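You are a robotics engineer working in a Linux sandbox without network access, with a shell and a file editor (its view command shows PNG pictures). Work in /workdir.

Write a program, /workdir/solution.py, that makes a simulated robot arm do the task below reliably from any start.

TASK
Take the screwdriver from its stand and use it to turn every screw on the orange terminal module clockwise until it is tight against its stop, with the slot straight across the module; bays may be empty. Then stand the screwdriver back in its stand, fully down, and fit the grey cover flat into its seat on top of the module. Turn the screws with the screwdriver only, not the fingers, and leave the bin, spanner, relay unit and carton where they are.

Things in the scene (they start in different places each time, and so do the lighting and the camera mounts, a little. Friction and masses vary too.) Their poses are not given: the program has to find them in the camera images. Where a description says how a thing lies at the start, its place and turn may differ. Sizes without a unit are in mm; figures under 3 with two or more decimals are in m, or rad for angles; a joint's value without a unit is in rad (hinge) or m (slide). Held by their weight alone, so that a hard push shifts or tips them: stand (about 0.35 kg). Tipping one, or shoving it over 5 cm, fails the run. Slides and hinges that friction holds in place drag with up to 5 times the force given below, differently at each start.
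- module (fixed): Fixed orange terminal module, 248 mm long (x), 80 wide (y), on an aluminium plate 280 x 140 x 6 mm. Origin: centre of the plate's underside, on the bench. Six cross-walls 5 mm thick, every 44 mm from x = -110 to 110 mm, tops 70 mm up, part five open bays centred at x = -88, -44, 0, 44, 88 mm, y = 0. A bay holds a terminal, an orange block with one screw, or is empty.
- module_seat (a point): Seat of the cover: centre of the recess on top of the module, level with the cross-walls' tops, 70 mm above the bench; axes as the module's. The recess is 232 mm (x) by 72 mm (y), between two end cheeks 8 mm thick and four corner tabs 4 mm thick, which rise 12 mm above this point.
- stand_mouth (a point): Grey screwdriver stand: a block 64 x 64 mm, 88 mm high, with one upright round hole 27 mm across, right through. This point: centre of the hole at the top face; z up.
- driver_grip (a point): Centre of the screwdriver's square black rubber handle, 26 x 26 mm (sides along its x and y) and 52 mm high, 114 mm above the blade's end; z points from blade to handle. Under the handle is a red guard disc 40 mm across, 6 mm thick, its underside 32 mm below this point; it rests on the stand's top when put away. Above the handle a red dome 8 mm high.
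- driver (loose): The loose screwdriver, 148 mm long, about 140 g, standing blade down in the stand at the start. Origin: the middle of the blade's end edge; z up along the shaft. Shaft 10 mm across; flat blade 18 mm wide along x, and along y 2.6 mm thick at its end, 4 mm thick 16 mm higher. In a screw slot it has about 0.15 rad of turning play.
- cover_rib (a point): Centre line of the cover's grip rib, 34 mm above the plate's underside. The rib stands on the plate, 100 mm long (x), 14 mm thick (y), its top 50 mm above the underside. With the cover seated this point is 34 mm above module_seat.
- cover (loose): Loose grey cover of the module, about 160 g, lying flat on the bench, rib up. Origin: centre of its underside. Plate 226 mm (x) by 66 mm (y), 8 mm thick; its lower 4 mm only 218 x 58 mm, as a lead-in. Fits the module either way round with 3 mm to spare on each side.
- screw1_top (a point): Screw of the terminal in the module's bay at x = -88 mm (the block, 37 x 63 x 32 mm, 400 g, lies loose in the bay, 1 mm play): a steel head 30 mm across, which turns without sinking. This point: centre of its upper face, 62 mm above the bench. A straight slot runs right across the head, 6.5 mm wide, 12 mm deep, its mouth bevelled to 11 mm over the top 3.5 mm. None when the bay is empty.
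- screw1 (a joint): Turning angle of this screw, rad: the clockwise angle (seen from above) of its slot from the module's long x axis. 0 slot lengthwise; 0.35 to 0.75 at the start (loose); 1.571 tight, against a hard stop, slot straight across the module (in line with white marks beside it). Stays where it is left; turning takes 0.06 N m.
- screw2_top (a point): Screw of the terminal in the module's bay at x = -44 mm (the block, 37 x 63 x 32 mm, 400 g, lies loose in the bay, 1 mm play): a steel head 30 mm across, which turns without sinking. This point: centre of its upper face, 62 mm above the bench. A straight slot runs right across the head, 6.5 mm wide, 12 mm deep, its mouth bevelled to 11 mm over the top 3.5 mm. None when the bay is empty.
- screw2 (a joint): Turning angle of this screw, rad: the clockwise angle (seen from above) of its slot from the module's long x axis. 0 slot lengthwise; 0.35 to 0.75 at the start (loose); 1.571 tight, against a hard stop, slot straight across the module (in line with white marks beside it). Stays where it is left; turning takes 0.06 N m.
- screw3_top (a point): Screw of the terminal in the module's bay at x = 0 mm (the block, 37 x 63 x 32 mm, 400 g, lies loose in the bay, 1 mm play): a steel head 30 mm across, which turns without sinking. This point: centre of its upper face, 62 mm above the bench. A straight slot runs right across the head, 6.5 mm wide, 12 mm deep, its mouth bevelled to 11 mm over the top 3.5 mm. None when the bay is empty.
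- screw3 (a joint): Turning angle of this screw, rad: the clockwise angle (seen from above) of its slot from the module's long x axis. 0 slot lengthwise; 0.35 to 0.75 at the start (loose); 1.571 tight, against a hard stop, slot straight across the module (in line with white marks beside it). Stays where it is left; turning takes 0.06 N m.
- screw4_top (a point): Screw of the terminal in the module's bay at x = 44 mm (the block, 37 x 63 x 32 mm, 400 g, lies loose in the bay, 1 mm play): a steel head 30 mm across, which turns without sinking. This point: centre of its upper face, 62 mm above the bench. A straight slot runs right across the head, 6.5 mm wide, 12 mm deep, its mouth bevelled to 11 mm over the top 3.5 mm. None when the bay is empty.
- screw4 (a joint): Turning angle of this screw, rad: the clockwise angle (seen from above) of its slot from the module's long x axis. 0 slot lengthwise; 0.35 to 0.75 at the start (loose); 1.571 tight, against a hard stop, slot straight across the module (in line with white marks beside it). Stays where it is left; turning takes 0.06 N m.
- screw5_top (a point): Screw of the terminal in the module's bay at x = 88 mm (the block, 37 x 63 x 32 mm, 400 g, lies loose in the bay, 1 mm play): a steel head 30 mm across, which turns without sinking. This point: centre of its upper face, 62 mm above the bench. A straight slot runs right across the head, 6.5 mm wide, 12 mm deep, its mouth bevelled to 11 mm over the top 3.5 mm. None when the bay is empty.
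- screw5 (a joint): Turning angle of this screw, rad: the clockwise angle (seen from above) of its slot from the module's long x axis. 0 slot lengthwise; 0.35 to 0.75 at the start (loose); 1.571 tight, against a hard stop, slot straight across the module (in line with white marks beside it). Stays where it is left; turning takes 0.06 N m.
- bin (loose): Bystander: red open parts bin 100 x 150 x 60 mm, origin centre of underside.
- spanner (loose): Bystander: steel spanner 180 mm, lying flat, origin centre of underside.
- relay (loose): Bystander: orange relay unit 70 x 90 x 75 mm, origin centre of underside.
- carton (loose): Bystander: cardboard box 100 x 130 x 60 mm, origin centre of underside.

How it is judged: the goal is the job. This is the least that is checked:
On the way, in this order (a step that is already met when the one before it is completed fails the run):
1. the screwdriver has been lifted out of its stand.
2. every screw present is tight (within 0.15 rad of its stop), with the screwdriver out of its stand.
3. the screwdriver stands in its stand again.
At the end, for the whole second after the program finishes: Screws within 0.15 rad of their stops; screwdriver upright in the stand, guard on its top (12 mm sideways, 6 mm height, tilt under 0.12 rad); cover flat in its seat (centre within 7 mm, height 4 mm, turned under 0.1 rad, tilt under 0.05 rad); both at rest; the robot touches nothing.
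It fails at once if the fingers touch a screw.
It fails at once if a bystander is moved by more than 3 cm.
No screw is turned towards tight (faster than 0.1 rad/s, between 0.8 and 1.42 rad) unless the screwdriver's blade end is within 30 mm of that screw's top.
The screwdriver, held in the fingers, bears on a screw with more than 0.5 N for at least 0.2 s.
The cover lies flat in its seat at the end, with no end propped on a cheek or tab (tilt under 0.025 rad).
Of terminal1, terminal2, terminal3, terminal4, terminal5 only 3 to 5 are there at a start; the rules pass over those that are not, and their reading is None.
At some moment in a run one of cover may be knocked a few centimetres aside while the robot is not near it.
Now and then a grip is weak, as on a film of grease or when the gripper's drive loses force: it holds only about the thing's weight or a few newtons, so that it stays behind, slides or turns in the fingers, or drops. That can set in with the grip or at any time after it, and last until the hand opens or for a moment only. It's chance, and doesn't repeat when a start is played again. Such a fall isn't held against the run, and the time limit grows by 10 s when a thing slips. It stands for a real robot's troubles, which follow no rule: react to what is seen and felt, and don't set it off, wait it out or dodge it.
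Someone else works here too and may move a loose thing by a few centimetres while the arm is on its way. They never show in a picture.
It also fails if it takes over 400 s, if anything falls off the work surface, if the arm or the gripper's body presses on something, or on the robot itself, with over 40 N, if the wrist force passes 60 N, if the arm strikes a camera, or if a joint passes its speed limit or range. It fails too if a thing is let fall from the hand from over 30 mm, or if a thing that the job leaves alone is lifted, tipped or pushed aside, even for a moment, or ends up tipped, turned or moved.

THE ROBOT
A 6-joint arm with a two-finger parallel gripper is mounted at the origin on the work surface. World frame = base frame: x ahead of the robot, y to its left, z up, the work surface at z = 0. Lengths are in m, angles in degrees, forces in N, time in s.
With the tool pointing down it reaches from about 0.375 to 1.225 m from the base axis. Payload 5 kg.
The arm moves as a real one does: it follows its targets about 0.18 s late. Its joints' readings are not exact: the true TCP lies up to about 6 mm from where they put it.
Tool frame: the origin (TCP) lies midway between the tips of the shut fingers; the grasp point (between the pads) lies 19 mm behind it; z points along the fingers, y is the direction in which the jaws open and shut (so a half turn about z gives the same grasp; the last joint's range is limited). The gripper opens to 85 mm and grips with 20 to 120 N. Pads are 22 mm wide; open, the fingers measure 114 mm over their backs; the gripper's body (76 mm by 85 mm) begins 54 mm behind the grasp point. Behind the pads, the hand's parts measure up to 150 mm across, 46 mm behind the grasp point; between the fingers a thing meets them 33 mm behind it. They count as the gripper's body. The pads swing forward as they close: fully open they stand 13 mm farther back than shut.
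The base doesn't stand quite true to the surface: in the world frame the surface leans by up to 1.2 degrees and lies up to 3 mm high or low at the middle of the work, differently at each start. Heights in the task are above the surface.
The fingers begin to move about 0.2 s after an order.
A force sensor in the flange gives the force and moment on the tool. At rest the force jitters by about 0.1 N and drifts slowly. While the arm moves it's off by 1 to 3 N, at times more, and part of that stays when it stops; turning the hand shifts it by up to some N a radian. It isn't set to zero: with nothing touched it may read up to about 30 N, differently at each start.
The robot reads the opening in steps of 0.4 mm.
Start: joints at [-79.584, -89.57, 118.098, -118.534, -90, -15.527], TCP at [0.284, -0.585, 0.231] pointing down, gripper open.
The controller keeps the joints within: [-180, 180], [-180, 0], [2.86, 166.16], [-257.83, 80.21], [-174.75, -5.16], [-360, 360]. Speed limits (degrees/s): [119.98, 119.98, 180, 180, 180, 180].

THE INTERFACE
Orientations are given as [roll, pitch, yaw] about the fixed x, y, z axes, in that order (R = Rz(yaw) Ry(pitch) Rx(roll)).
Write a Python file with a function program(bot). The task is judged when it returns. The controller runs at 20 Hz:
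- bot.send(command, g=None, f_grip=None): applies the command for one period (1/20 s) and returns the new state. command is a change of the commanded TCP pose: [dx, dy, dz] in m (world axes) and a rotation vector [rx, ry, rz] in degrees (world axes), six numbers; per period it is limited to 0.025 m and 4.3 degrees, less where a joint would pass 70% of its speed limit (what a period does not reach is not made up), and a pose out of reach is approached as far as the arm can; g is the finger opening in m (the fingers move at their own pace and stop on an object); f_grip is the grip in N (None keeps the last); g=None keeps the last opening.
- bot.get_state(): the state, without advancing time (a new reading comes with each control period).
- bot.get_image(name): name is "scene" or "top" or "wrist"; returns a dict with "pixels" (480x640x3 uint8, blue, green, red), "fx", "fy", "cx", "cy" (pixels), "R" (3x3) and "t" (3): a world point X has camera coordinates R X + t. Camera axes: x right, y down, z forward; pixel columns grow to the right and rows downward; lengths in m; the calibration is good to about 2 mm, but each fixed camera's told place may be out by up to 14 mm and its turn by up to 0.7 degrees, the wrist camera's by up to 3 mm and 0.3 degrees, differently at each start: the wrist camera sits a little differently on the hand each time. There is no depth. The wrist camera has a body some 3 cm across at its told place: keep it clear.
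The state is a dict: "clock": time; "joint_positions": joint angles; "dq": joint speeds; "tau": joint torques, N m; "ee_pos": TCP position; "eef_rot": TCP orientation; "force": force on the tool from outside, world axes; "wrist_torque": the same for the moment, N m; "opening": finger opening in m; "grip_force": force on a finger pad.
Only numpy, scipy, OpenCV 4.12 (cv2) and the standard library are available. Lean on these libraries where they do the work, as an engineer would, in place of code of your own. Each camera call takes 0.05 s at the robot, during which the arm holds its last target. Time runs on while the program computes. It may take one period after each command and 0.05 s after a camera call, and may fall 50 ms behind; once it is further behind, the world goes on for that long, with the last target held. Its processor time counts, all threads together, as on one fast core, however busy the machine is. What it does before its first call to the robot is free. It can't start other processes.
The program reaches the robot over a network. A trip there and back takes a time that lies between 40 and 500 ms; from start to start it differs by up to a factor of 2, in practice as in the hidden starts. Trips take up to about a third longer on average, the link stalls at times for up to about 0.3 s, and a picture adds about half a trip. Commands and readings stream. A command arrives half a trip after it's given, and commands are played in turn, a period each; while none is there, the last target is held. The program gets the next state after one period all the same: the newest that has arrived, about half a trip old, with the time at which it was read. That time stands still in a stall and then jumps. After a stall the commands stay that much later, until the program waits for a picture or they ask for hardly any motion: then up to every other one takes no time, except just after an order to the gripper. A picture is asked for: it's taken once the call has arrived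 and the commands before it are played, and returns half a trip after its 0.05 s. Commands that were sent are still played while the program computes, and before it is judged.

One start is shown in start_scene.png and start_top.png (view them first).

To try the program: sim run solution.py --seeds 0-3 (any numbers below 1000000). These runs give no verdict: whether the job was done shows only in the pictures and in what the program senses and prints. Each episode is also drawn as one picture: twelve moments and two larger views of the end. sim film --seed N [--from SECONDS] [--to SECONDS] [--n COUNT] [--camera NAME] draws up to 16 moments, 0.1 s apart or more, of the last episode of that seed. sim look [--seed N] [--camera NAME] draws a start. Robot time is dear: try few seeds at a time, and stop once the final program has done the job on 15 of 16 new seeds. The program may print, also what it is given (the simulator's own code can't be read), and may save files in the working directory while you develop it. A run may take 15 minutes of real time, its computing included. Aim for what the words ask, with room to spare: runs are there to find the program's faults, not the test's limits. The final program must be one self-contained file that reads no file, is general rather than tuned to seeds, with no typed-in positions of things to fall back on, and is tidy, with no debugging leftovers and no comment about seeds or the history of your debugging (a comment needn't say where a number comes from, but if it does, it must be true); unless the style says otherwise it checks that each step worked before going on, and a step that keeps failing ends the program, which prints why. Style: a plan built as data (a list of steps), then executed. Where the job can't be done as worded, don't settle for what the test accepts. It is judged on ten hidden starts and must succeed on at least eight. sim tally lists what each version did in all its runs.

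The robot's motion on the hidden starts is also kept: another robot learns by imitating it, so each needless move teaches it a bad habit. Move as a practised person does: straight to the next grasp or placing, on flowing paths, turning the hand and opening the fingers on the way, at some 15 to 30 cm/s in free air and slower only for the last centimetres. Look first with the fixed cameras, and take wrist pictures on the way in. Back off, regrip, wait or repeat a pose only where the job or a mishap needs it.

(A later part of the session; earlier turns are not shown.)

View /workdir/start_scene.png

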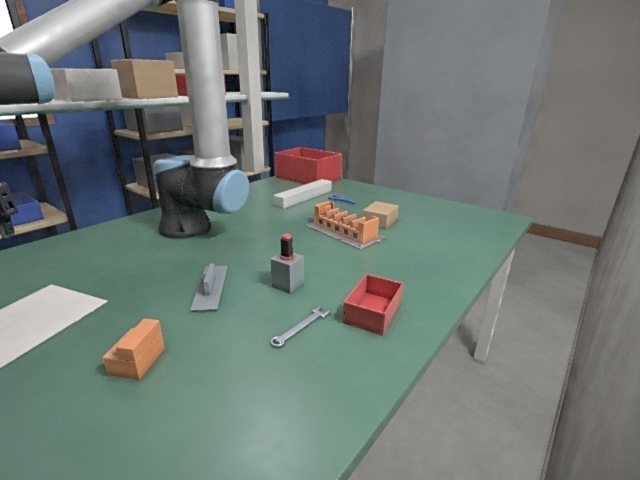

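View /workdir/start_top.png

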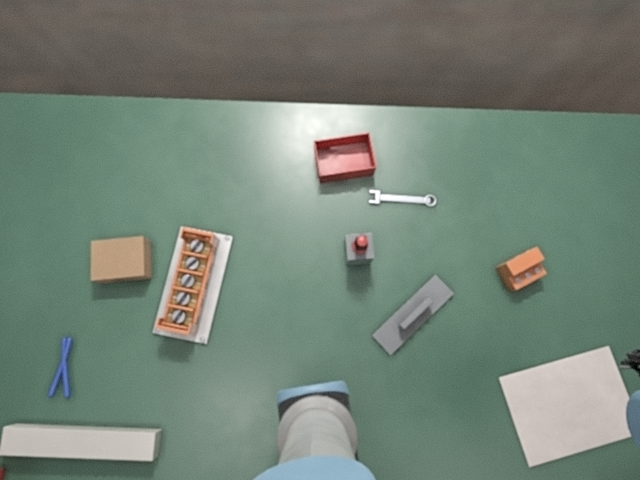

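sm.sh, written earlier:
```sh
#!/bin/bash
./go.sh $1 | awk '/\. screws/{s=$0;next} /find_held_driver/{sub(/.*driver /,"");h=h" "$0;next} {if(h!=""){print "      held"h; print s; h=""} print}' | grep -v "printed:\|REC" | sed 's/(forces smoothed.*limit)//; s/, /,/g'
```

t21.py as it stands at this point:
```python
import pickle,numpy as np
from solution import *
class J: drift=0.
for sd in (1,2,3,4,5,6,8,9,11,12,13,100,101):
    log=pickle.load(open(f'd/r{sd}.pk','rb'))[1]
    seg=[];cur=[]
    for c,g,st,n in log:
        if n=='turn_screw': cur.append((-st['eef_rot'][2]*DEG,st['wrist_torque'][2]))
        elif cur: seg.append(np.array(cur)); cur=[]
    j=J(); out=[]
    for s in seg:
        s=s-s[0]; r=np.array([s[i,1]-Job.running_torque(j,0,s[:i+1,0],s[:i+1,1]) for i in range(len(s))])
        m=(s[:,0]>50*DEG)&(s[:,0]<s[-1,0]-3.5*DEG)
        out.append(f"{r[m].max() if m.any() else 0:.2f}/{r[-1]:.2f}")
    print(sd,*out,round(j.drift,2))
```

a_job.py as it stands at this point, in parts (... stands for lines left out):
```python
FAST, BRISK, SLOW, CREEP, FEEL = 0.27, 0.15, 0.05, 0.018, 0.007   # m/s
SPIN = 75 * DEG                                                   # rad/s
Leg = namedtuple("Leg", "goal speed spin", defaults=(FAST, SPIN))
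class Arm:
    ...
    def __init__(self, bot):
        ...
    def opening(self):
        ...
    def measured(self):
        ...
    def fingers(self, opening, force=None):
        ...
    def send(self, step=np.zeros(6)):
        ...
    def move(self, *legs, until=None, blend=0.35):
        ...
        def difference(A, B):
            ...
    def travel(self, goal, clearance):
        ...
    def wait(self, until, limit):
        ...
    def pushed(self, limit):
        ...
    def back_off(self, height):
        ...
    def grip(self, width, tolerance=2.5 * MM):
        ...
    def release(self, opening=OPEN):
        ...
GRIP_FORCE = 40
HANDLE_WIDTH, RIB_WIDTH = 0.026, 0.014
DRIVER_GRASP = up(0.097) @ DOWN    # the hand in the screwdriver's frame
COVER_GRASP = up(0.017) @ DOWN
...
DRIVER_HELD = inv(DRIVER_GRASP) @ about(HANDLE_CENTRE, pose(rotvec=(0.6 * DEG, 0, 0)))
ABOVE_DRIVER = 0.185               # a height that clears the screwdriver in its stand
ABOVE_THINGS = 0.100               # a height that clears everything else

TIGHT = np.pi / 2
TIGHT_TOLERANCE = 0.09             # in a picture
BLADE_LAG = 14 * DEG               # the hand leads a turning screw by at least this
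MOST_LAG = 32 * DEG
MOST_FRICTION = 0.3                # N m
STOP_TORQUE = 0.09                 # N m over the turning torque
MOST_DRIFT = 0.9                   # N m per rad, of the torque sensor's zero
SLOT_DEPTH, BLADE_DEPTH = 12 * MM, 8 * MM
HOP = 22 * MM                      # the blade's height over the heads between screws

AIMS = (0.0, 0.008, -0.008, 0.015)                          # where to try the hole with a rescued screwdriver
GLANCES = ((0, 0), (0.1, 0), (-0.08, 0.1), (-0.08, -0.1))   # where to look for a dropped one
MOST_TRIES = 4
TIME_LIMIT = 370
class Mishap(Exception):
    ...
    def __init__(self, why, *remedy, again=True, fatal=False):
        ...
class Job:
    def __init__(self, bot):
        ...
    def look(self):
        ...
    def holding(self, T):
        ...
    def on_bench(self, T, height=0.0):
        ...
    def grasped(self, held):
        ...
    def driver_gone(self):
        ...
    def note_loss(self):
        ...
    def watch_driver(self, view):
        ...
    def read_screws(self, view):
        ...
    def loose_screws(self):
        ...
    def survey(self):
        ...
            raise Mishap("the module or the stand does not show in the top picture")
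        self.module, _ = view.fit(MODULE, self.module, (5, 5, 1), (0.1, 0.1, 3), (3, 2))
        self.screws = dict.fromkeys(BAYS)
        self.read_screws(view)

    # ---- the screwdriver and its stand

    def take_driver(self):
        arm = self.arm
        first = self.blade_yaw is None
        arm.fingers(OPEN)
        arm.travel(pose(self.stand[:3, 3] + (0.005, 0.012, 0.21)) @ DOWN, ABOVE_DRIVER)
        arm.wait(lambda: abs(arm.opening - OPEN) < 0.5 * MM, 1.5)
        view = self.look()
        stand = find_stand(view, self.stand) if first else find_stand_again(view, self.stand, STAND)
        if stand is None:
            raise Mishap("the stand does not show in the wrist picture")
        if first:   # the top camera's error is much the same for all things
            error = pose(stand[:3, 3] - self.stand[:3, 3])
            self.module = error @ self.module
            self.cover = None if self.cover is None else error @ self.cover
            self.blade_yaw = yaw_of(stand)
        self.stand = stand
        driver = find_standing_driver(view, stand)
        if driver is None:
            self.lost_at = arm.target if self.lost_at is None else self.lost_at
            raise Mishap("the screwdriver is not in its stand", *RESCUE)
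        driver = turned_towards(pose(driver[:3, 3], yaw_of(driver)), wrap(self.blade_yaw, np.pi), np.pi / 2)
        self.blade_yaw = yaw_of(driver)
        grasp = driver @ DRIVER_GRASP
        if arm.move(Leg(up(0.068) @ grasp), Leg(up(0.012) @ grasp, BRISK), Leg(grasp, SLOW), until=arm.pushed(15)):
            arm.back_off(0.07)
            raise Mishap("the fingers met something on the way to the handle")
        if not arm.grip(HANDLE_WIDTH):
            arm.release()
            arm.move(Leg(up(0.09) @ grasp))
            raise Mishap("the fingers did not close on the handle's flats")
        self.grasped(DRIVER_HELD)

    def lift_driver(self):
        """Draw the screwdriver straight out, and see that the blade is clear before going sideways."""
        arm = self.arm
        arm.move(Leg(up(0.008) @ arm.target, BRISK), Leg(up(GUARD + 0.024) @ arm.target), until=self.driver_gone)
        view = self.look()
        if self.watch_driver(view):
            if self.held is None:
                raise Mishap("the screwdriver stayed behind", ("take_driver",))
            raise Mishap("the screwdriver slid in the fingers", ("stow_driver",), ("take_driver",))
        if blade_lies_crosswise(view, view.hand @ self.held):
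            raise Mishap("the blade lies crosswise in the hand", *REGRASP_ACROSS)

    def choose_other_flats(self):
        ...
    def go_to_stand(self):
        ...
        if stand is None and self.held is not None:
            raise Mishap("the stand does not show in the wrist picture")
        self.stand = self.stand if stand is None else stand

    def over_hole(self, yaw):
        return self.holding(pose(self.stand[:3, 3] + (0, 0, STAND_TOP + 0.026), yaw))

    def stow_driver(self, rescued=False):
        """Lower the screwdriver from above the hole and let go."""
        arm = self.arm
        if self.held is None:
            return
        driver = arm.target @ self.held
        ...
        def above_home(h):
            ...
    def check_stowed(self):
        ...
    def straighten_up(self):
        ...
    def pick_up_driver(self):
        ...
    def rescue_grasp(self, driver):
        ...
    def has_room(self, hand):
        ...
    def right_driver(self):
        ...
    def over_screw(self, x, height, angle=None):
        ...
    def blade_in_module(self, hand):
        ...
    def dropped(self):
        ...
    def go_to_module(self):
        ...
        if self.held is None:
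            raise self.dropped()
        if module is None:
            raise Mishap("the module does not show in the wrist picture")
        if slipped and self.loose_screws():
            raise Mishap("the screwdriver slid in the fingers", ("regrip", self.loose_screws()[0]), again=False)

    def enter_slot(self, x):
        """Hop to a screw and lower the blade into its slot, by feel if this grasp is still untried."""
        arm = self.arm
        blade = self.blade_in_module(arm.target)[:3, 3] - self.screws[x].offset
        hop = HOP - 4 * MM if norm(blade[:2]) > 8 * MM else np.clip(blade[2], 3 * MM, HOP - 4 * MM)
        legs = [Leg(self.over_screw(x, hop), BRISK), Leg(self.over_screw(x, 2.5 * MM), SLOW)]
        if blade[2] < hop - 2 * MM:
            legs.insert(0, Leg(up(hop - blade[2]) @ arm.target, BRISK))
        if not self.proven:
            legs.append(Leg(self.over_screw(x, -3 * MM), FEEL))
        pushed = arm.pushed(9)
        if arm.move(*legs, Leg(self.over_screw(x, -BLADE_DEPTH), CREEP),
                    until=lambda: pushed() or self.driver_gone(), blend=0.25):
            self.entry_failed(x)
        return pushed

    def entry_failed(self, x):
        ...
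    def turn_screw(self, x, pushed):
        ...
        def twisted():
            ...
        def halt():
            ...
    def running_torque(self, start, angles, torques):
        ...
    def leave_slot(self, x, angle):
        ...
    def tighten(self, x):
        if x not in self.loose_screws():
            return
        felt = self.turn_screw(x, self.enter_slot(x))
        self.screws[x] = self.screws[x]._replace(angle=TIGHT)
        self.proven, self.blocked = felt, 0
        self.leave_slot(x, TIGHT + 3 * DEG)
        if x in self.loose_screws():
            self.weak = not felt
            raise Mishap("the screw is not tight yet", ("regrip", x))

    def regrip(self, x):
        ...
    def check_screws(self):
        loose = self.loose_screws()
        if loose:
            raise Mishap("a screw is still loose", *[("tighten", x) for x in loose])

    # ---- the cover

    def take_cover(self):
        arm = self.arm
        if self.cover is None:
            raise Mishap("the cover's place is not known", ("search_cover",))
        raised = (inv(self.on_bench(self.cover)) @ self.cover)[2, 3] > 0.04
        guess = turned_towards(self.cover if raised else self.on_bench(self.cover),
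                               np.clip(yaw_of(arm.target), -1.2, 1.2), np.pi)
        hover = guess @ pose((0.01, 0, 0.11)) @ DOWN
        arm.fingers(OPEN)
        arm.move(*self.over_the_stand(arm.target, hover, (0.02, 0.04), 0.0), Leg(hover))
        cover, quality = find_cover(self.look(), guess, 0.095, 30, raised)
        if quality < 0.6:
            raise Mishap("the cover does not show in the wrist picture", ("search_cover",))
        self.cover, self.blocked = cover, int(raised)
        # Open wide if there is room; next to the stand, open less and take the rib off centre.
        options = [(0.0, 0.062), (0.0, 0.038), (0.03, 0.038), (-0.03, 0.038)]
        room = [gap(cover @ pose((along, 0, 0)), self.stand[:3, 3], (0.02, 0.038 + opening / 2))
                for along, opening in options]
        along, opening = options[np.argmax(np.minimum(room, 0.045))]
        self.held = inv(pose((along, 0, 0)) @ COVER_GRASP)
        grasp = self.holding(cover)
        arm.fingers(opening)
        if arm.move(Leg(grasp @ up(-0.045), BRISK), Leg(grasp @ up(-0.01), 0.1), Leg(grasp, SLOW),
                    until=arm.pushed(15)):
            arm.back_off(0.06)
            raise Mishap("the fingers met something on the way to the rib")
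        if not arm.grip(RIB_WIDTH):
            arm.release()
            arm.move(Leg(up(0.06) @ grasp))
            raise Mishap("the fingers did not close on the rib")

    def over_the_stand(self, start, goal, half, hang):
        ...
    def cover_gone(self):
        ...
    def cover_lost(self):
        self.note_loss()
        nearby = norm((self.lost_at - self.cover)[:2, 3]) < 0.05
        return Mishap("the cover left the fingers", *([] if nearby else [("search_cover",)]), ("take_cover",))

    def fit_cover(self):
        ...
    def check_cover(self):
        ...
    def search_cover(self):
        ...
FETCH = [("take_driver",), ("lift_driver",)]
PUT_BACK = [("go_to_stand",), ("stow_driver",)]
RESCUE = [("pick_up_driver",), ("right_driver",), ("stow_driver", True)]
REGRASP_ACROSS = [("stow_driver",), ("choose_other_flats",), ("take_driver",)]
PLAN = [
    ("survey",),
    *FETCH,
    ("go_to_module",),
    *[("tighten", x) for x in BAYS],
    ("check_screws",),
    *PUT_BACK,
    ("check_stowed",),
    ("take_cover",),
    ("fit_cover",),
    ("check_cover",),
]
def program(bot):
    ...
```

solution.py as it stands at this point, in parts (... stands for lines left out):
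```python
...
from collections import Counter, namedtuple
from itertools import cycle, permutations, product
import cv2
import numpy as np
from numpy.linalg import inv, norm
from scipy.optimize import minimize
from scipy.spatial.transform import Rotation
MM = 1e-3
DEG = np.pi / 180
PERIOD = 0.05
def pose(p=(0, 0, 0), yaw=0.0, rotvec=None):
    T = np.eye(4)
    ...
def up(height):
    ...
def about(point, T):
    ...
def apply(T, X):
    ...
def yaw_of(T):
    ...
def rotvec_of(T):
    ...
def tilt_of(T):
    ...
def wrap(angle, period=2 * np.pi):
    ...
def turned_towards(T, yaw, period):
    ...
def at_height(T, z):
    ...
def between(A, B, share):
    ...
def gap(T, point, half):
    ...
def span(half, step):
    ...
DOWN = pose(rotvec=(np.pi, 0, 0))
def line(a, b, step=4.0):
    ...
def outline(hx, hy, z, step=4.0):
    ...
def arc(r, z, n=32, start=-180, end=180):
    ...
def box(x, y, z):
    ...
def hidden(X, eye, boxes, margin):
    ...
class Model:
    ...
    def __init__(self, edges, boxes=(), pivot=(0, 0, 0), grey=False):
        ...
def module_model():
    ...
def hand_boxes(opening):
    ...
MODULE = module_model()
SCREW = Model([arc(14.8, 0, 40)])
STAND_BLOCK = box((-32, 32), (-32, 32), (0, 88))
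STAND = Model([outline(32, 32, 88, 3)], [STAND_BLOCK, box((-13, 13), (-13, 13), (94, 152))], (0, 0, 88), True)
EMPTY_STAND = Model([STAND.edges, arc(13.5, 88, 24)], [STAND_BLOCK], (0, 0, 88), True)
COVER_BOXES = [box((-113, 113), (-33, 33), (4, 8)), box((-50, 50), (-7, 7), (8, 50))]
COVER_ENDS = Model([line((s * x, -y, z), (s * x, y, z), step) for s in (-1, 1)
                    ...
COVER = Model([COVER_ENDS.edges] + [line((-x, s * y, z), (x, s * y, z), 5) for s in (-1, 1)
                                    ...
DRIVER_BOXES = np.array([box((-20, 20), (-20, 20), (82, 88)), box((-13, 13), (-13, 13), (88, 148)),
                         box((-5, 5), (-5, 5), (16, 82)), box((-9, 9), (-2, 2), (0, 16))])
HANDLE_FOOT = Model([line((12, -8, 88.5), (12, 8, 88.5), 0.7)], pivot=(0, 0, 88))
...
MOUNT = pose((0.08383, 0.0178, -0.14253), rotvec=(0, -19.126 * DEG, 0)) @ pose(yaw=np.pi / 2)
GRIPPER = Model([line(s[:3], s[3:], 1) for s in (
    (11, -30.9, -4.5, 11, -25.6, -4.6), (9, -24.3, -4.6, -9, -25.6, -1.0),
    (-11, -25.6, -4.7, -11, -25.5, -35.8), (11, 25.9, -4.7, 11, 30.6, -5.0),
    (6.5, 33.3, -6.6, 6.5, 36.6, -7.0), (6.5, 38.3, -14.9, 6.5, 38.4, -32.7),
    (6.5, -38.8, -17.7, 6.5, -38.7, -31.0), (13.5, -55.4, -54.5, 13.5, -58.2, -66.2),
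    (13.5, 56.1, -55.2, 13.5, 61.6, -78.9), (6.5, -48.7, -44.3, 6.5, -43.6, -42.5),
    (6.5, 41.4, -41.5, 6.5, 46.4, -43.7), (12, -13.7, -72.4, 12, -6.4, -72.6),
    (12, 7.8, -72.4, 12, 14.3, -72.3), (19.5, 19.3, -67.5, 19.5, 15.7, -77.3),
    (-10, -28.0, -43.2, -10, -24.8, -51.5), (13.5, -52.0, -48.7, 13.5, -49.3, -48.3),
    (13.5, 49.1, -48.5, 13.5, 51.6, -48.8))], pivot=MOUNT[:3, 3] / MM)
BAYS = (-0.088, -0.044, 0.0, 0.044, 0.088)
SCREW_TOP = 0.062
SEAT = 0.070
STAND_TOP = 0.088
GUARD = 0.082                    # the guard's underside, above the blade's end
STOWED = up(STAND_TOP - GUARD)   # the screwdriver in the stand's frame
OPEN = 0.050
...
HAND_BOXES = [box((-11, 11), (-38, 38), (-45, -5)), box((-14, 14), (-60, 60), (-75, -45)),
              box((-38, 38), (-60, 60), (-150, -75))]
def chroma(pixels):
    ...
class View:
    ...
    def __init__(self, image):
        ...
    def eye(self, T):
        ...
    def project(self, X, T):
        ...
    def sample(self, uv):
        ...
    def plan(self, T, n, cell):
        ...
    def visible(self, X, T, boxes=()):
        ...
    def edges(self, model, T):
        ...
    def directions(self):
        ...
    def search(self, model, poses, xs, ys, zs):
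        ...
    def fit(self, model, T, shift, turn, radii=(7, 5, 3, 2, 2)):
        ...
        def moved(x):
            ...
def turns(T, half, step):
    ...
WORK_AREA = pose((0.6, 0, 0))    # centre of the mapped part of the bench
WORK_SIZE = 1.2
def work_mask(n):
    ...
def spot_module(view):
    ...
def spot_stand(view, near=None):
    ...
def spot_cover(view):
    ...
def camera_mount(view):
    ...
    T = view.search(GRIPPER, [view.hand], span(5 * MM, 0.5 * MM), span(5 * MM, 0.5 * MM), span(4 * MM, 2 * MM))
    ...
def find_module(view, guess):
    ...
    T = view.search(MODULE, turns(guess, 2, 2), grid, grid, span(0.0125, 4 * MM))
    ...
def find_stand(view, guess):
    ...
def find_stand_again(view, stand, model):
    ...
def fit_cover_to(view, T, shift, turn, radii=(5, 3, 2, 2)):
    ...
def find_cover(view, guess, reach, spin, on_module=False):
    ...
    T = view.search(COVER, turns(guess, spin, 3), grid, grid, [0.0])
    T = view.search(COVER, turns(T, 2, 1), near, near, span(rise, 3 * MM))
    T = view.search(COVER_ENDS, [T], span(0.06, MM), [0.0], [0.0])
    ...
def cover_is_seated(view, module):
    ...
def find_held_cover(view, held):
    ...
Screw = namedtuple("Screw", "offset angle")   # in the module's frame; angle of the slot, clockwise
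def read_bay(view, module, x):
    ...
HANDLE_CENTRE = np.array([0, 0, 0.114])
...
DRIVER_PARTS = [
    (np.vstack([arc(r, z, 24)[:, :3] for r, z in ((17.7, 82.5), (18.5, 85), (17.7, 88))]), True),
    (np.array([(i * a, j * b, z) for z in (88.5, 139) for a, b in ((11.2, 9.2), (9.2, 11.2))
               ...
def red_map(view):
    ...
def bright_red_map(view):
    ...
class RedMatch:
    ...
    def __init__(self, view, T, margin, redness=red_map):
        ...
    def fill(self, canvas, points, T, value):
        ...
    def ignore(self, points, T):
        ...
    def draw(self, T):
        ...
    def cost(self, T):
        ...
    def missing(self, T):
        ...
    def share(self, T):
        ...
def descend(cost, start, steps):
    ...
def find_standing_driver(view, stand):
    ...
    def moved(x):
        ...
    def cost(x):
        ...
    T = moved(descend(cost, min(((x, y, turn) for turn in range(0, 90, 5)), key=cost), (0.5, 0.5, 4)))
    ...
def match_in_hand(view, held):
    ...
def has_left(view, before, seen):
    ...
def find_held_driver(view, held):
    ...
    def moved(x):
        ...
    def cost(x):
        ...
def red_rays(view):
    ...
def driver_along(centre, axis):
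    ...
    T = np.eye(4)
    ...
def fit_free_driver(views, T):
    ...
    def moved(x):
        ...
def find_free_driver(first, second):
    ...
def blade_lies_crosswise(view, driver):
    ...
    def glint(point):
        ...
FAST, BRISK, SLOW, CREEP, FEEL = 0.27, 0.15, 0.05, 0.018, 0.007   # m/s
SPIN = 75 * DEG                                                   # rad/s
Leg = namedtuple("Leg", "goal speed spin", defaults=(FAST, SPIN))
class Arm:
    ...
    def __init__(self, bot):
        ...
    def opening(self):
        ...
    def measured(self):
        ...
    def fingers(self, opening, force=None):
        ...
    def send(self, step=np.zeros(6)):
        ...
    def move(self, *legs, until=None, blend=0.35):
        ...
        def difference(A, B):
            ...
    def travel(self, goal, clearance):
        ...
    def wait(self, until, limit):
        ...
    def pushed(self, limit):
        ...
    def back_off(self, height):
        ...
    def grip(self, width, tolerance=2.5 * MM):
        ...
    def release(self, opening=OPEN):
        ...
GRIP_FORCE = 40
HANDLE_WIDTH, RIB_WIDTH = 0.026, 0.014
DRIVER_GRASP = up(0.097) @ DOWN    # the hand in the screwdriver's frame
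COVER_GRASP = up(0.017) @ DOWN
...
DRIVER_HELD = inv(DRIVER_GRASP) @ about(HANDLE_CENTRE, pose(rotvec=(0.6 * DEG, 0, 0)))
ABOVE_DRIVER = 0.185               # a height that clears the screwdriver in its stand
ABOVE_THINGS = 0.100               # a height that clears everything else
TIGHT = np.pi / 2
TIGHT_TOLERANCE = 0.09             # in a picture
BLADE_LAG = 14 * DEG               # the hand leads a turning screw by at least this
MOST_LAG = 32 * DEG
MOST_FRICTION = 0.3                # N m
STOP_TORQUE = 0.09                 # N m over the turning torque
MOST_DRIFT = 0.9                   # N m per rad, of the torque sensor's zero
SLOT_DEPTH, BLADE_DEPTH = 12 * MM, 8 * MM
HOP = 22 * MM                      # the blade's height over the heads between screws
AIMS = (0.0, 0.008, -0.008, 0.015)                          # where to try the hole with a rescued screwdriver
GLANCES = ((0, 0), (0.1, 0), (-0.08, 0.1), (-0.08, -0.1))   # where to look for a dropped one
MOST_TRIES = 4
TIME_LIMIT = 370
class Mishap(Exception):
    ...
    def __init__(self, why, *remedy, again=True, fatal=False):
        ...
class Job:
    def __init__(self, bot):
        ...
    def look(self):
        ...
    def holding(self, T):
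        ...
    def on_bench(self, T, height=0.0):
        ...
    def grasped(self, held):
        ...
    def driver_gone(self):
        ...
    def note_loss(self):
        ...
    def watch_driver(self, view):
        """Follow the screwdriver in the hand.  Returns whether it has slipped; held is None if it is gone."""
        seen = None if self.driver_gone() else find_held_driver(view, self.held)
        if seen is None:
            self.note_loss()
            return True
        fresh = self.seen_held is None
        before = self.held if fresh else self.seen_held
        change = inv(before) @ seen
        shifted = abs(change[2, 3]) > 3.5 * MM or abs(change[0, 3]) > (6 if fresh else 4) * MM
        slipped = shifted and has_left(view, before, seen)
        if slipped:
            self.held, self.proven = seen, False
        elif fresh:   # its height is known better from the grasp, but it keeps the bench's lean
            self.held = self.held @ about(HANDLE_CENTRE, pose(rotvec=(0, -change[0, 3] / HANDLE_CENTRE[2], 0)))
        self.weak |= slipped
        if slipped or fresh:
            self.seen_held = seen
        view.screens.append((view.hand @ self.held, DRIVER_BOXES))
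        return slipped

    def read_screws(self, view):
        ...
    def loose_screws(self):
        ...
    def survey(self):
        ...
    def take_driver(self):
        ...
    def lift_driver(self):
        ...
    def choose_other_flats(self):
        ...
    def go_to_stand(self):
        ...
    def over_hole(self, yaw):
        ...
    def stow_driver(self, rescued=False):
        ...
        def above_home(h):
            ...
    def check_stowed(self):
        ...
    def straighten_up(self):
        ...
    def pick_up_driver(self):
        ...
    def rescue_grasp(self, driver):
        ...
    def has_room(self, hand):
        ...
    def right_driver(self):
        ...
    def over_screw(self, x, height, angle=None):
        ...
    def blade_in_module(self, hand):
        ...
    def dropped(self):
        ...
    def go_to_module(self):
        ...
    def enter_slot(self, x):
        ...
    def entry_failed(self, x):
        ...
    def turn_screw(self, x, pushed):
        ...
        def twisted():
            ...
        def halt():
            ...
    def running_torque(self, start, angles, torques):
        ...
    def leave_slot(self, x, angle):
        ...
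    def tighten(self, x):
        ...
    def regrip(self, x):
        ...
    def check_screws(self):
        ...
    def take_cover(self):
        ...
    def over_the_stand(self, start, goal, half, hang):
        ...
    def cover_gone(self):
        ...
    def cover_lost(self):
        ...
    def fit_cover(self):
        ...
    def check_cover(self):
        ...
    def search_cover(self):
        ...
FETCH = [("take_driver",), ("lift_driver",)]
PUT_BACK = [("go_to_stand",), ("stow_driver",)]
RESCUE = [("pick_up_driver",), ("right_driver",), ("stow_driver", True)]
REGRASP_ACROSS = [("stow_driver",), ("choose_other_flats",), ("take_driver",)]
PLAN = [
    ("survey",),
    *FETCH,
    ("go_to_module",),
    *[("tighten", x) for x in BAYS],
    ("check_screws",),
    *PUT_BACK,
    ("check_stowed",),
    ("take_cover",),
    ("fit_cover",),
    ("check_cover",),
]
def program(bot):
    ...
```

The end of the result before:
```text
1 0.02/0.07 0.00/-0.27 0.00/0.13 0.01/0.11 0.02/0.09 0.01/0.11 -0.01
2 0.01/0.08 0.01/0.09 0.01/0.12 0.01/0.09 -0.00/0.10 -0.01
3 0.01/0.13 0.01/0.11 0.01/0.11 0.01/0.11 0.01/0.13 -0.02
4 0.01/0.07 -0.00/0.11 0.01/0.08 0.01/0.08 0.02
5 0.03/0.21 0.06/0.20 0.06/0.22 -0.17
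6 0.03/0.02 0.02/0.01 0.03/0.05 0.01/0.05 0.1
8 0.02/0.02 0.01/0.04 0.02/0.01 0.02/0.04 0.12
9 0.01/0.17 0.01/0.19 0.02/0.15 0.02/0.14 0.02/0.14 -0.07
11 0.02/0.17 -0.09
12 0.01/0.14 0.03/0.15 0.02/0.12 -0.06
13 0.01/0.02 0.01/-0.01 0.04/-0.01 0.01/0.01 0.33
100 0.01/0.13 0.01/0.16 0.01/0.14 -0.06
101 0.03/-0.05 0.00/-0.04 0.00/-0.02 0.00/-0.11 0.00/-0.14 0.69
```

```bash
cd /workdir && sed -i 's/^STOP_TORQUE = 0.09 /STOP_TORQUE = 0.10 /' a_job.py && cat > t23.py <<'E'
import pickle,numpy as np,itertools
for sd in (1,2,3,4,5,6,8,9,10,11,12,13,100,101):
    log=pickle.load(open(f'd/r{sd}.pk','rb'))[1]; out=[]
    for n,g in itertools.groupby(log,key=lambda e:e[3]):
        f=np.array([e[2]['force'][2] for e in g])
        if n in('enter_slot','stow_driver','take_driver','take_cover','fit_cover') and len(f)>8: out.append(f"{n[:2]+n[-1]}{(f-f[0]).max():.0f}")
    print(sd,*out)
E
python3 t23.py; ./sm.sh 100-101; ./sm.sh 13
```

```text
1 tar3 ent2 ent3 ent2 ent2 ent1 ent1 str2 str0 tar2 fir0 tar2 fir0 fir0
2 tar2 ent2 ent1 ent2 ent2 ent2 ent2 str1 str0 tar3 fir0 fir0
3 tar2 tar0 tar3 ent3 ent2 ent2 ent2 ent2 str3 str0 tar2 fir0 fir0
4 tar1 ent1 ent2 ent2 ent3 str2 str0 tar2 fir0 fir0
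5 tar3 ent3 ent1 ent3 str2 str0 tar2 fir1 fir0 tar1 fir0 fir2
6 tar2 ent3 ent2 ent2 ent2 str3 str0 tar3 fir0 fir0 tar2 fir0 fir1 tar3 fir0 fir0 tar2 fir0
8 tar1 str14 str6 str1 tar3 ent4 ent2 ent2 ent2 str2 str0 tar2 fir0 fir0
9 tar2 tar1 ent2 ent2 ent2 ent3 ent3 str2 str0 tar3 fir0 fir0
10 tar3 tar2 ent2
11 tar2 ent2
12 tar2 ent2 ent2 ent2 str3 str0 tar4
13 tar1 ent1 ent3 ent2 ent2 str2 str0 tar3
100 tar3 ent1 ent2 ent3 str2
101 tar2 ent1 ent2 str2 str0 tar3 str3 str0 tar2 ent1 ent1 ent2 str1 str0 tar2 fir0 fir0
seed 100: ran (45.57 s,0.96 s of it while the program computed)
  peaks : {'wrist_N': 6.09,'joint_speed': 0.54}; upsets: ['cover knocked at 18.0 s']
      held [-3.4,1.0,0.9] [0.4,1.7,-0.9] [0.5,1.2,-1.1] [0.4,1.0,-1.1] [0.1,0.8,-0.9] [1.1,5.5,-0.5]
      . screws [None,91,None,91,90] lag 21 t 27.1
      . find_cover ([35.8,-4.8,-1.3,0.2,-0.0,-0.1],0.77)
      . fitcover find_held_cover [0.5,0.1,1.6,0.1,-0.2,0.1] 0.89
      . find_held_cover [0.5,0.1,1.6,0.1,-0.2,0.1]
      . fitcover cover_is_seated [0.0,0.8,-0.2,-0.0,0.0,0.1] 0.79
    Done: the screws are tight,the screwdriver is in its stand and the cover is seated.
seed 101: ran (41.42 s,0.62 s of it while the program computed)
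  peaks : {'wrist_N': 4.94,'joint_speed': 0.38}; upsets: ['cover knocked at 30.2 s']
      held [2.2,0.5,-1.1] [0.0,0.3,-0.1] [0.9,1.2,-0.0] [1.0,1.2,-0.1] [0.9,2.1,0.3] [0.9,0.5,-0.3]
      . screws [None,91,92,None,91] lag 21 t 25.8
      . find_cover ([-55.1,21.9,0.0,0.3,-0.1,-1.4],0.81)
      . fitcover find_held_cover [-0.4,0.1,-0.5,-0.0,0.2,0.0] 0.9
      . find_held_cover [-0.4,0.1,-0.5,-0.0,0.2,0.0]
      . fitcover cover_is_seated [-0.1,0.5,-0.3,0.0,-0.0,0.1] 0.76
    Done: the screws are tight,the screwdriver is in its stand and the cover is seated.
2 run
seed 13: ran (55.01 s,0.68 s of it while the program computed)
  peaks : {'wrist_N': 3.9,'joint_speed': 0.4}; upsets: ['cover was moved 32 mm at 3.8 s']
      held [-1.7,-1.5,0.5] [-0.4,-1.0,-0.0] [-0.3,-0.2,0.1] [-0.3,-0.1,0.2] [-0.4,-0.0,0.3] [-1.1,1.1,0.8] [-1.1,-0.1,0.5]
      . screws [None,91,91,91,93] lag 21 t 37.3
      . find_cover ([36.9,6.7,-3.1,0.0,0.2,-0.4],0.8)
      . fitcover find_held_cover [0.7,0.4,1.6,0.0,-0.2,0.0] 0.9
      . find_held_cover [0.7,0.4,1.6,0.0,-0.2,0.0]
      . fitcover cover_is_seated [-0.5,-0.6,-0.2,-0.0,0.0,0.1] 0.73
    Done: the screws are tight,the screwdriver is in its stand and the cover is seated.
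1 run
```

```bash
cd /workdir && python3 - <<'E'
s=open('a_job.py').read()
a='''        elif fresh:   # its height'''
assert s.count(a)==1
s=s.replace(a,'''        elif shifted:
            seen = before
        elif fresh:   # its height''')
open('a_job.py','w').write(s)
E
cat a_head.py a_sil.py a_job.py > solution.py; sim run solution.py --seeds 104-109 | sed 's/(forces smoothed.*limit)//'
```

```text
seed 104: ran (47.43 s, 0.58 s of it while the program computed)
  peaks : {'wrist_N': 6.52, 'joint_speed': 0.46}; upsets: ['cover knocked at 27.8 s']
  printed:
    36.1 s, fit_cover: the cover left the fingers
    Done: the screws are tight, the screwdriver is in its stand and the cover is seated.
seed 105: ran (48.44 s, 0.62 s of it while the program computed)
  peaks : {'wrist_N': 8.25, 'joint_speed': 0.42}; upsets: ['cover was moved 29 mm at 37.6 s']
  printed:
    Done: the screws are tight, the screwdriver is in its stand and the cover is seated.
seed 106: ran (42.43 s, 0.75 s of it while the program computed)
  peaks : {'wrist_N': 4.87, 'joint_speed': 0.39}
  printed:
    Done: the screws are tight, the screwdriver is in its stand and the cover is seated.
seed 107: ran (45.63 s, 0.49 s of it while the program computed)
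  peaks : {'wrist_N': 6.59, 'joint_speed': 0.51}; upsets: ['cover knocked at 17.6 s']
  printed:
    Done: the screws are tight, the screwdriver is in its stand and the cover is seated.
seed 108: ran (47.43 s, 0.58 s of it while the program computed)
  peaks : {'wrist_N': 5.61, 'joint_speed': 0.5}; upsets: ['cover was moved 27 mm at 1.7 s', 'cover knocked at 33.1 s']
  printed:
    Done: the screws are tight, the screwdriver is in its stand and the cover is seated.
seed 109: ran (45.12 s, 0.53 s of it while the program computed)
  peaks : {'wrist_N': 27.05, 'joint_speed': 0.4}
  printed:
    Done: the screws are tight, the screwdriver is in its stand and the cover is seated.
seed 104 drawn, picture: /workdir/pics/film_70_104.png
seed 105 drawn, picture: /workdir/pics/film_70_105.png
seed 106 drawn, picture: /workdir/pics/film_70_106.png
seed 107 drawn, picture: /workdir/pics/film_70_107.png
seed 108 drawn, picture: /workdir/pics/film_70_108.png
seed 109 drawn, picture: /workdir/pics/film_70_109.png
6 run
```

```bash
cd /workdir && cat > ends.py <<'E'
import sys,glob,cv2,numpy as np,os
o=[]
for sd in sys.argv[1:]:
    f=max(glob.glob(f'pics/film_*_{sd}.png'),key=os.path.getmtime); im=cv2.imread(f)[675:]
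    cv2.putText(im,sd,(10,60),0,1.2,(0,255,255),2); o.append(im)
if len(o)%2:o.append(o[0]*0)
cv2.imwrite('m.png',np.vstack([np.hstack(o[i:i+2]) for i in range(0,len(o),2)]))
E
python3 ends.py 104 105 106 107 108 109; sim film --seed 109 --from 36 --to 44 --n 16 --camera wrist
```

View /workdir/m.png

```text
picture: /workdir/pics/part_6_109.png
```

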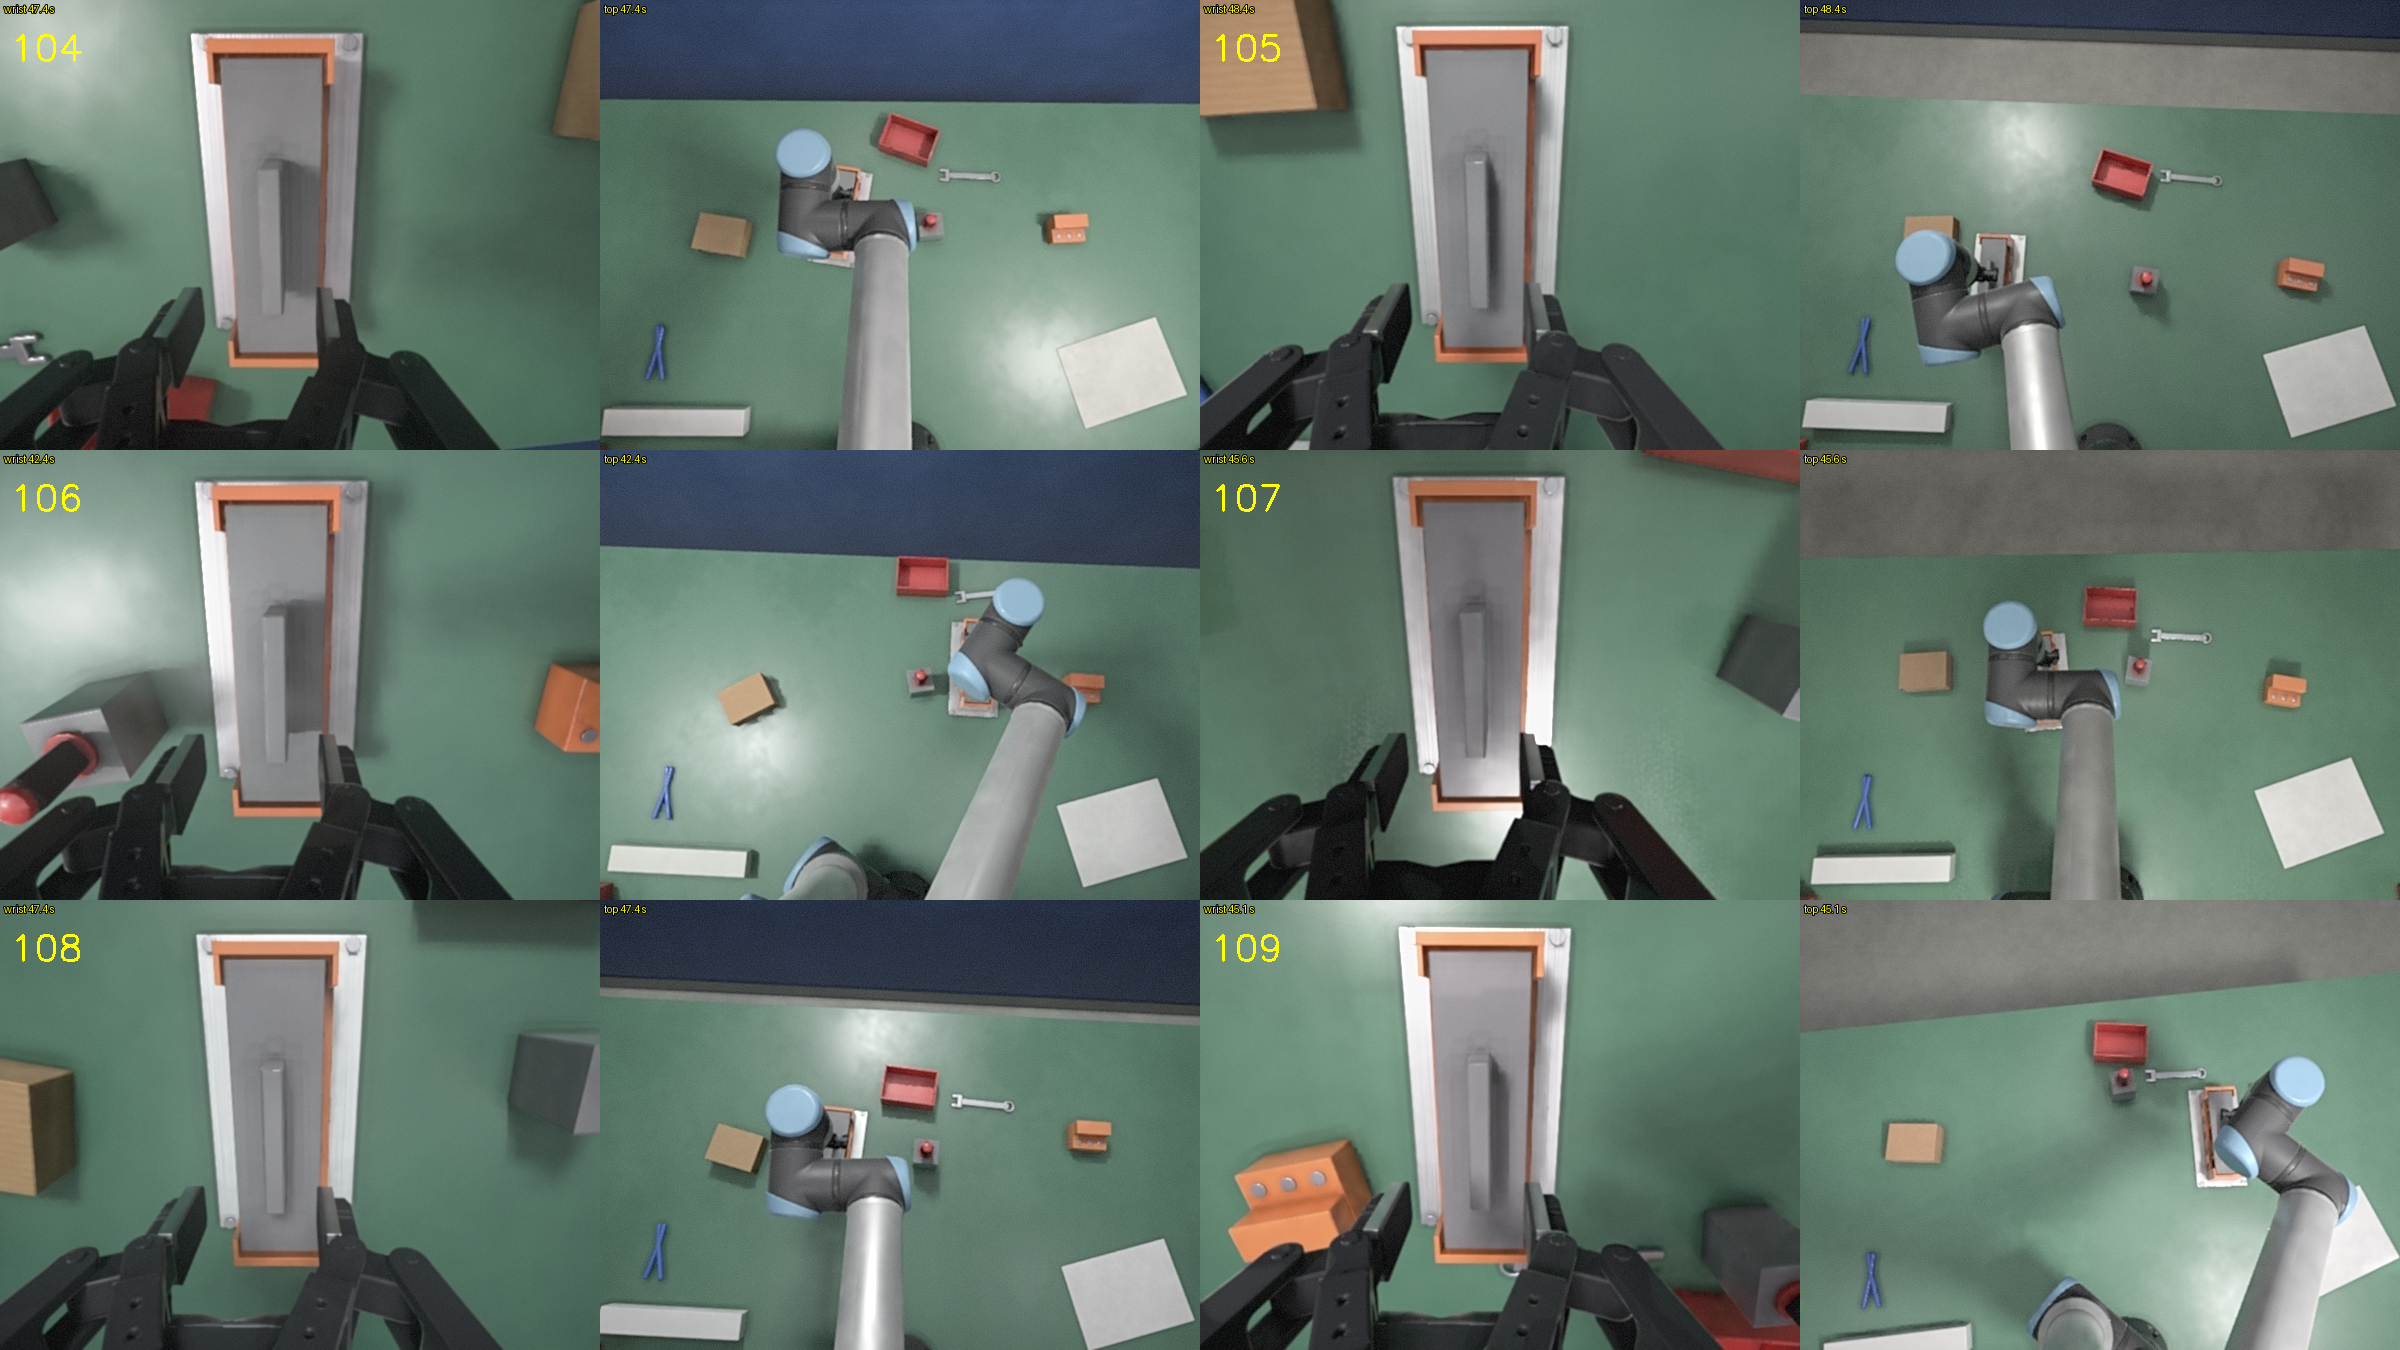

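```bash
cd /workdir && ./sm.sh 109; cat > t24.py <<'E'
import pickle,numpy as np,itertools,sys
log=pickle.load(open(f'd/r{sys.argv[1]}.pk','rb'))[1]
f=np.array([e[2]['force'] for e in log]); d=np.linalg.norm(f-np.median(f,0),axis=1); i=d.argmax()
for e in log[max(0,i-16):i+8]: print(round(e[2]['clock'],2),e[3],(e[0][:3]*1e3).round(1),(np.array(e[2]['ee_pos'])*1e3).round(1),np.round(e[2]['force'],1),np.round(e[2]['wrist_torque'],2),round(e[2]['opening']*1e3,1))
E
python3 t24.py 109
```

```text
seed 109: ran (45.61 s,0.6 s of it while the program computed)
  peaks : {'wrist_N': 6.57,'joint_speed': 0.4}
      held [-0.7,0.3,-0.1] [-0.6,0.8,-0.2] [-0.2,1.1,-0.0] [-0.2,1.1,-0.1] [0.0,1.3,-0.1] [1.2,1.1,-0.6]
      . screws [None,91,None,91,87] lag 18 t 28.1
      . find_cover ([-5.1,4.4,-1.7,-0.1,0.2,-2.1],0.84)
      . fitcover find_held_cover [0.6,0.3,-0.1,0.0,-0.4,-0.0] 0.88
      . find_held_cover [0.6,0.3,-0.1,0.0,-0.4,-0.0]
      . fitcover cover_is_seated [0.1,-0.8,0.3,0.1,0.0,-0.2] 0.81
    Done: the screws are tight,the screwdriver is in its stand and the cover is seated.
1 run
38.12 fit_cover [-0.8 -6.3  9.6] [601.2 161.   12.5] [-0.4  4.8 -7.9] [0.26 0.04 0.  ] 13.3
38.2 fit_cover [-1.2 -9.1  7.9] [601.1 161.   17.5] [-1.2  3.7 -8.5] [ 0.27  0.05 -0.  ] 13.3
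38.24 fit_cover [ -1.4 -10.9   6.7] [601.1 161.   22.5] [-0.5  4.4 -7.8] [ 0.26  0.06 -0.02] 13.3
38.29 fit_cover [ -1.5 -11.8   6.2] [601.2 161.   30. ] [-0.5  5.  -8.2] [0.28 0.03 0.02] 13.3
38.33 fit_cover [ -1.5 -11.9   6.1] [601.3 161.   37.1] [-0.6  4.3 -6.2] [ 0.25  0.04 -0.02] 13.3
38.4 fit_cover [ -1.5 -11.9   6.1] [601.4 161.   50.9] [-1.1  4.4 -6.7] [ 0.28  0.04 -0.01] 13.3
38.45 fit_cover [ -1.5 -11.9   6.1] [601.6 160.8  62.6] [-3.   2.9 -7.5] [ 0.33  0.04 -0.02] 13.3
38.5 fit_cover [ -1.5 -11.9   6.1] [601.7 160.3  74.7] [ 0.1  3.2 -9.4] [0.36 0.03 0.02] 13.3
38.55 fit_cover [ -1.5 -11.9   6.1] [601.7 158.8  86.8] [-0.   4.8 -7.3] [ 0.46  0.02 -0.  ] 13.3
38.61 fit_cover [ -1.5 -11.9   6.1] [601.3 155.  100. ] [-0.8  5.2 -5.8] [0.48 0.01 0.  ] 13.3
38.65 fit_cover [ -1.5 -11.9   6.1] [600.8 150.6 108.5] [ 0.5  3.5 -5. ] [0.45 0.01 0.01] 13.3
38.68 fit_cover [ -1.5 -12.    6. ] [600.2 146.1 114.7] [-0.5  4.2 -6.7] [0.46 0.02 0.  ] 13.3
38.73 fit_cover [ -1.6 -12.1   5.3] [599.2 137.7 123. ] [-0.7  3.7 -5. ] [0.41 0.01 0.02] 13.3
38.78 fit_cover [ -1.6 -12.4   4.2] [597.9 128.  130.5] [ 0.3  7.  -7. ] [0.38 0.02 0.01] 13.3
38.85 fit_cover [ -1.6 -12.8   2.7] [596.  113.7 139.6] [ 0.   5.7 -9.7] [ 0.33  0.02 -0.  ] 13.3
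38.89 fit_cover [ -1.7 -13.1   1.3] [594.8 104.3 145. ] [ 1.5  6.5 -7. ] [0.31 0.02 0.01] 13.3
38.95 fit_cover [ -1.7 -13.3   0.4] [593.1  90.8 152.4] [ 0.7  7.  -4.9] [ 0.28  0.02 -0.01] 13.3
39.0 fit_cover [ -1.7 -13.4   0.1] [591.6  79.1 158.6] [ 0.4  4.8 -5.6] [ 0.26  0.01 -0.  ] 13.3
39.05 fit_cover [ -1.7 -13.4   0. ] [590.1  67.2 164.8] [ 0.4  6.9 -8. ] [ 0.3   0.01 -0.03] 13.3
39.08 fit_cover [ -1.7 -13.4   0. ] [589.3  61.3 167.9] [ 0.   5.2 -8.3] [0.26 0.01 0.  ] 13.3
39.12 fit_cover [ -1.7 -13.4   0. ] [587.8  49.5 174. ] [ 0.2  5.5 -7.1] [ 0.25  0.01 -0.  ] 13.3
39.17 fit_cover [ -1.7 -13.4  -0. ] [586.3  37.5 180. ] [ 1.   4.4 -8.5] [0.27 0.01 0.  ] 13.3
39.23 fit_cover [ -1.7 -13.3  -0.3] [584.8  25.5 185.6] [-0.5  4.9 -9. ] [ 0.28  0.01 -0.01] 13.3
39.28 fit_cover [ -1.7 -13.2  -1.1] [583.   11.2 191.2] [ 0.7  4.1 -8.3] [ 0.29 -0.01 -0.01] 13.3
```

View /workdir/pics/part_6_109.png

```bash
cd /workdir && sim run solution.py --seeds 110-114 | sed 's/(forces smoothed.*limit)//' | grep -v drawn
```

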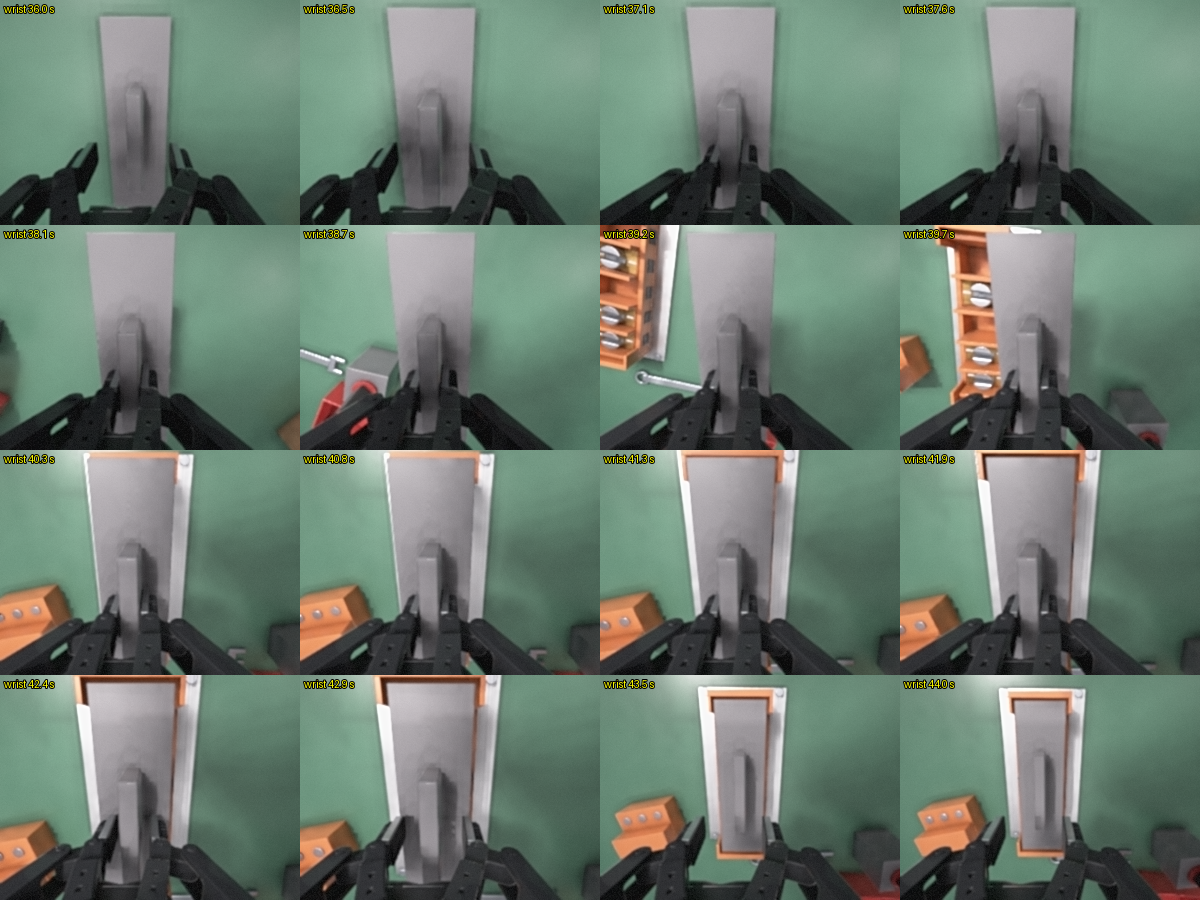

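```text
seed 110: ran (41.55 s, 0.48 s of it while the program computed)
  peaks : {'wrist_N': 4.43, 'joint_speed': 0.52}
  printed:
    Done: the screws are tight, the screwdriver is in its stand and the cover is seated.
seed 111: ran (47.22 s, 0.51 s of it while the program computed)
  peaks : {'wrist_N': 5.53, 'joint_speed': 0.42}; upsets: ['cover knocked at 22.8 s']
  printed:
    6.3 s, lift_driver: the screwdriver stayed behind
    Done: the screws are tight, the screwdriver is in its stand and the cover is seated.
seed 112: ran (52.25 s, 0.79 s of it while the program computed)
  peaks : {'wrist_N': 30.17, 'joint_speed': 0.42}; upsets: ['cover knocked at 30.9 s']
  printed:
    11.1 s, tighten: the screwdriver slid in the fingers
    41.9 s, fit_cover: the cover left the fingers
    Done: the screws are tight, the screwdriver is in its stand and the cover is seated.
seed 113: ran (49.24 s, 0.65 s of it while the program computed)
  peaks : {'wrist_N': 5.98, 'joint_speed': 0.47}
  printed:
    Done: the screws are tight, the screwdriver is in its stand and the cover is seated.
seed 114: ran (47.53 s, 0.61 s of it while the program computed)
  peaks : {'wrist_N': 5.52, 'joint_speed': 0.39}
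  printed:
    36.0 s, fit_cover: the cover left the fingers
    Done: the screws are tight, the screwdriver is in its stand and the cover is seated.
5 run
```

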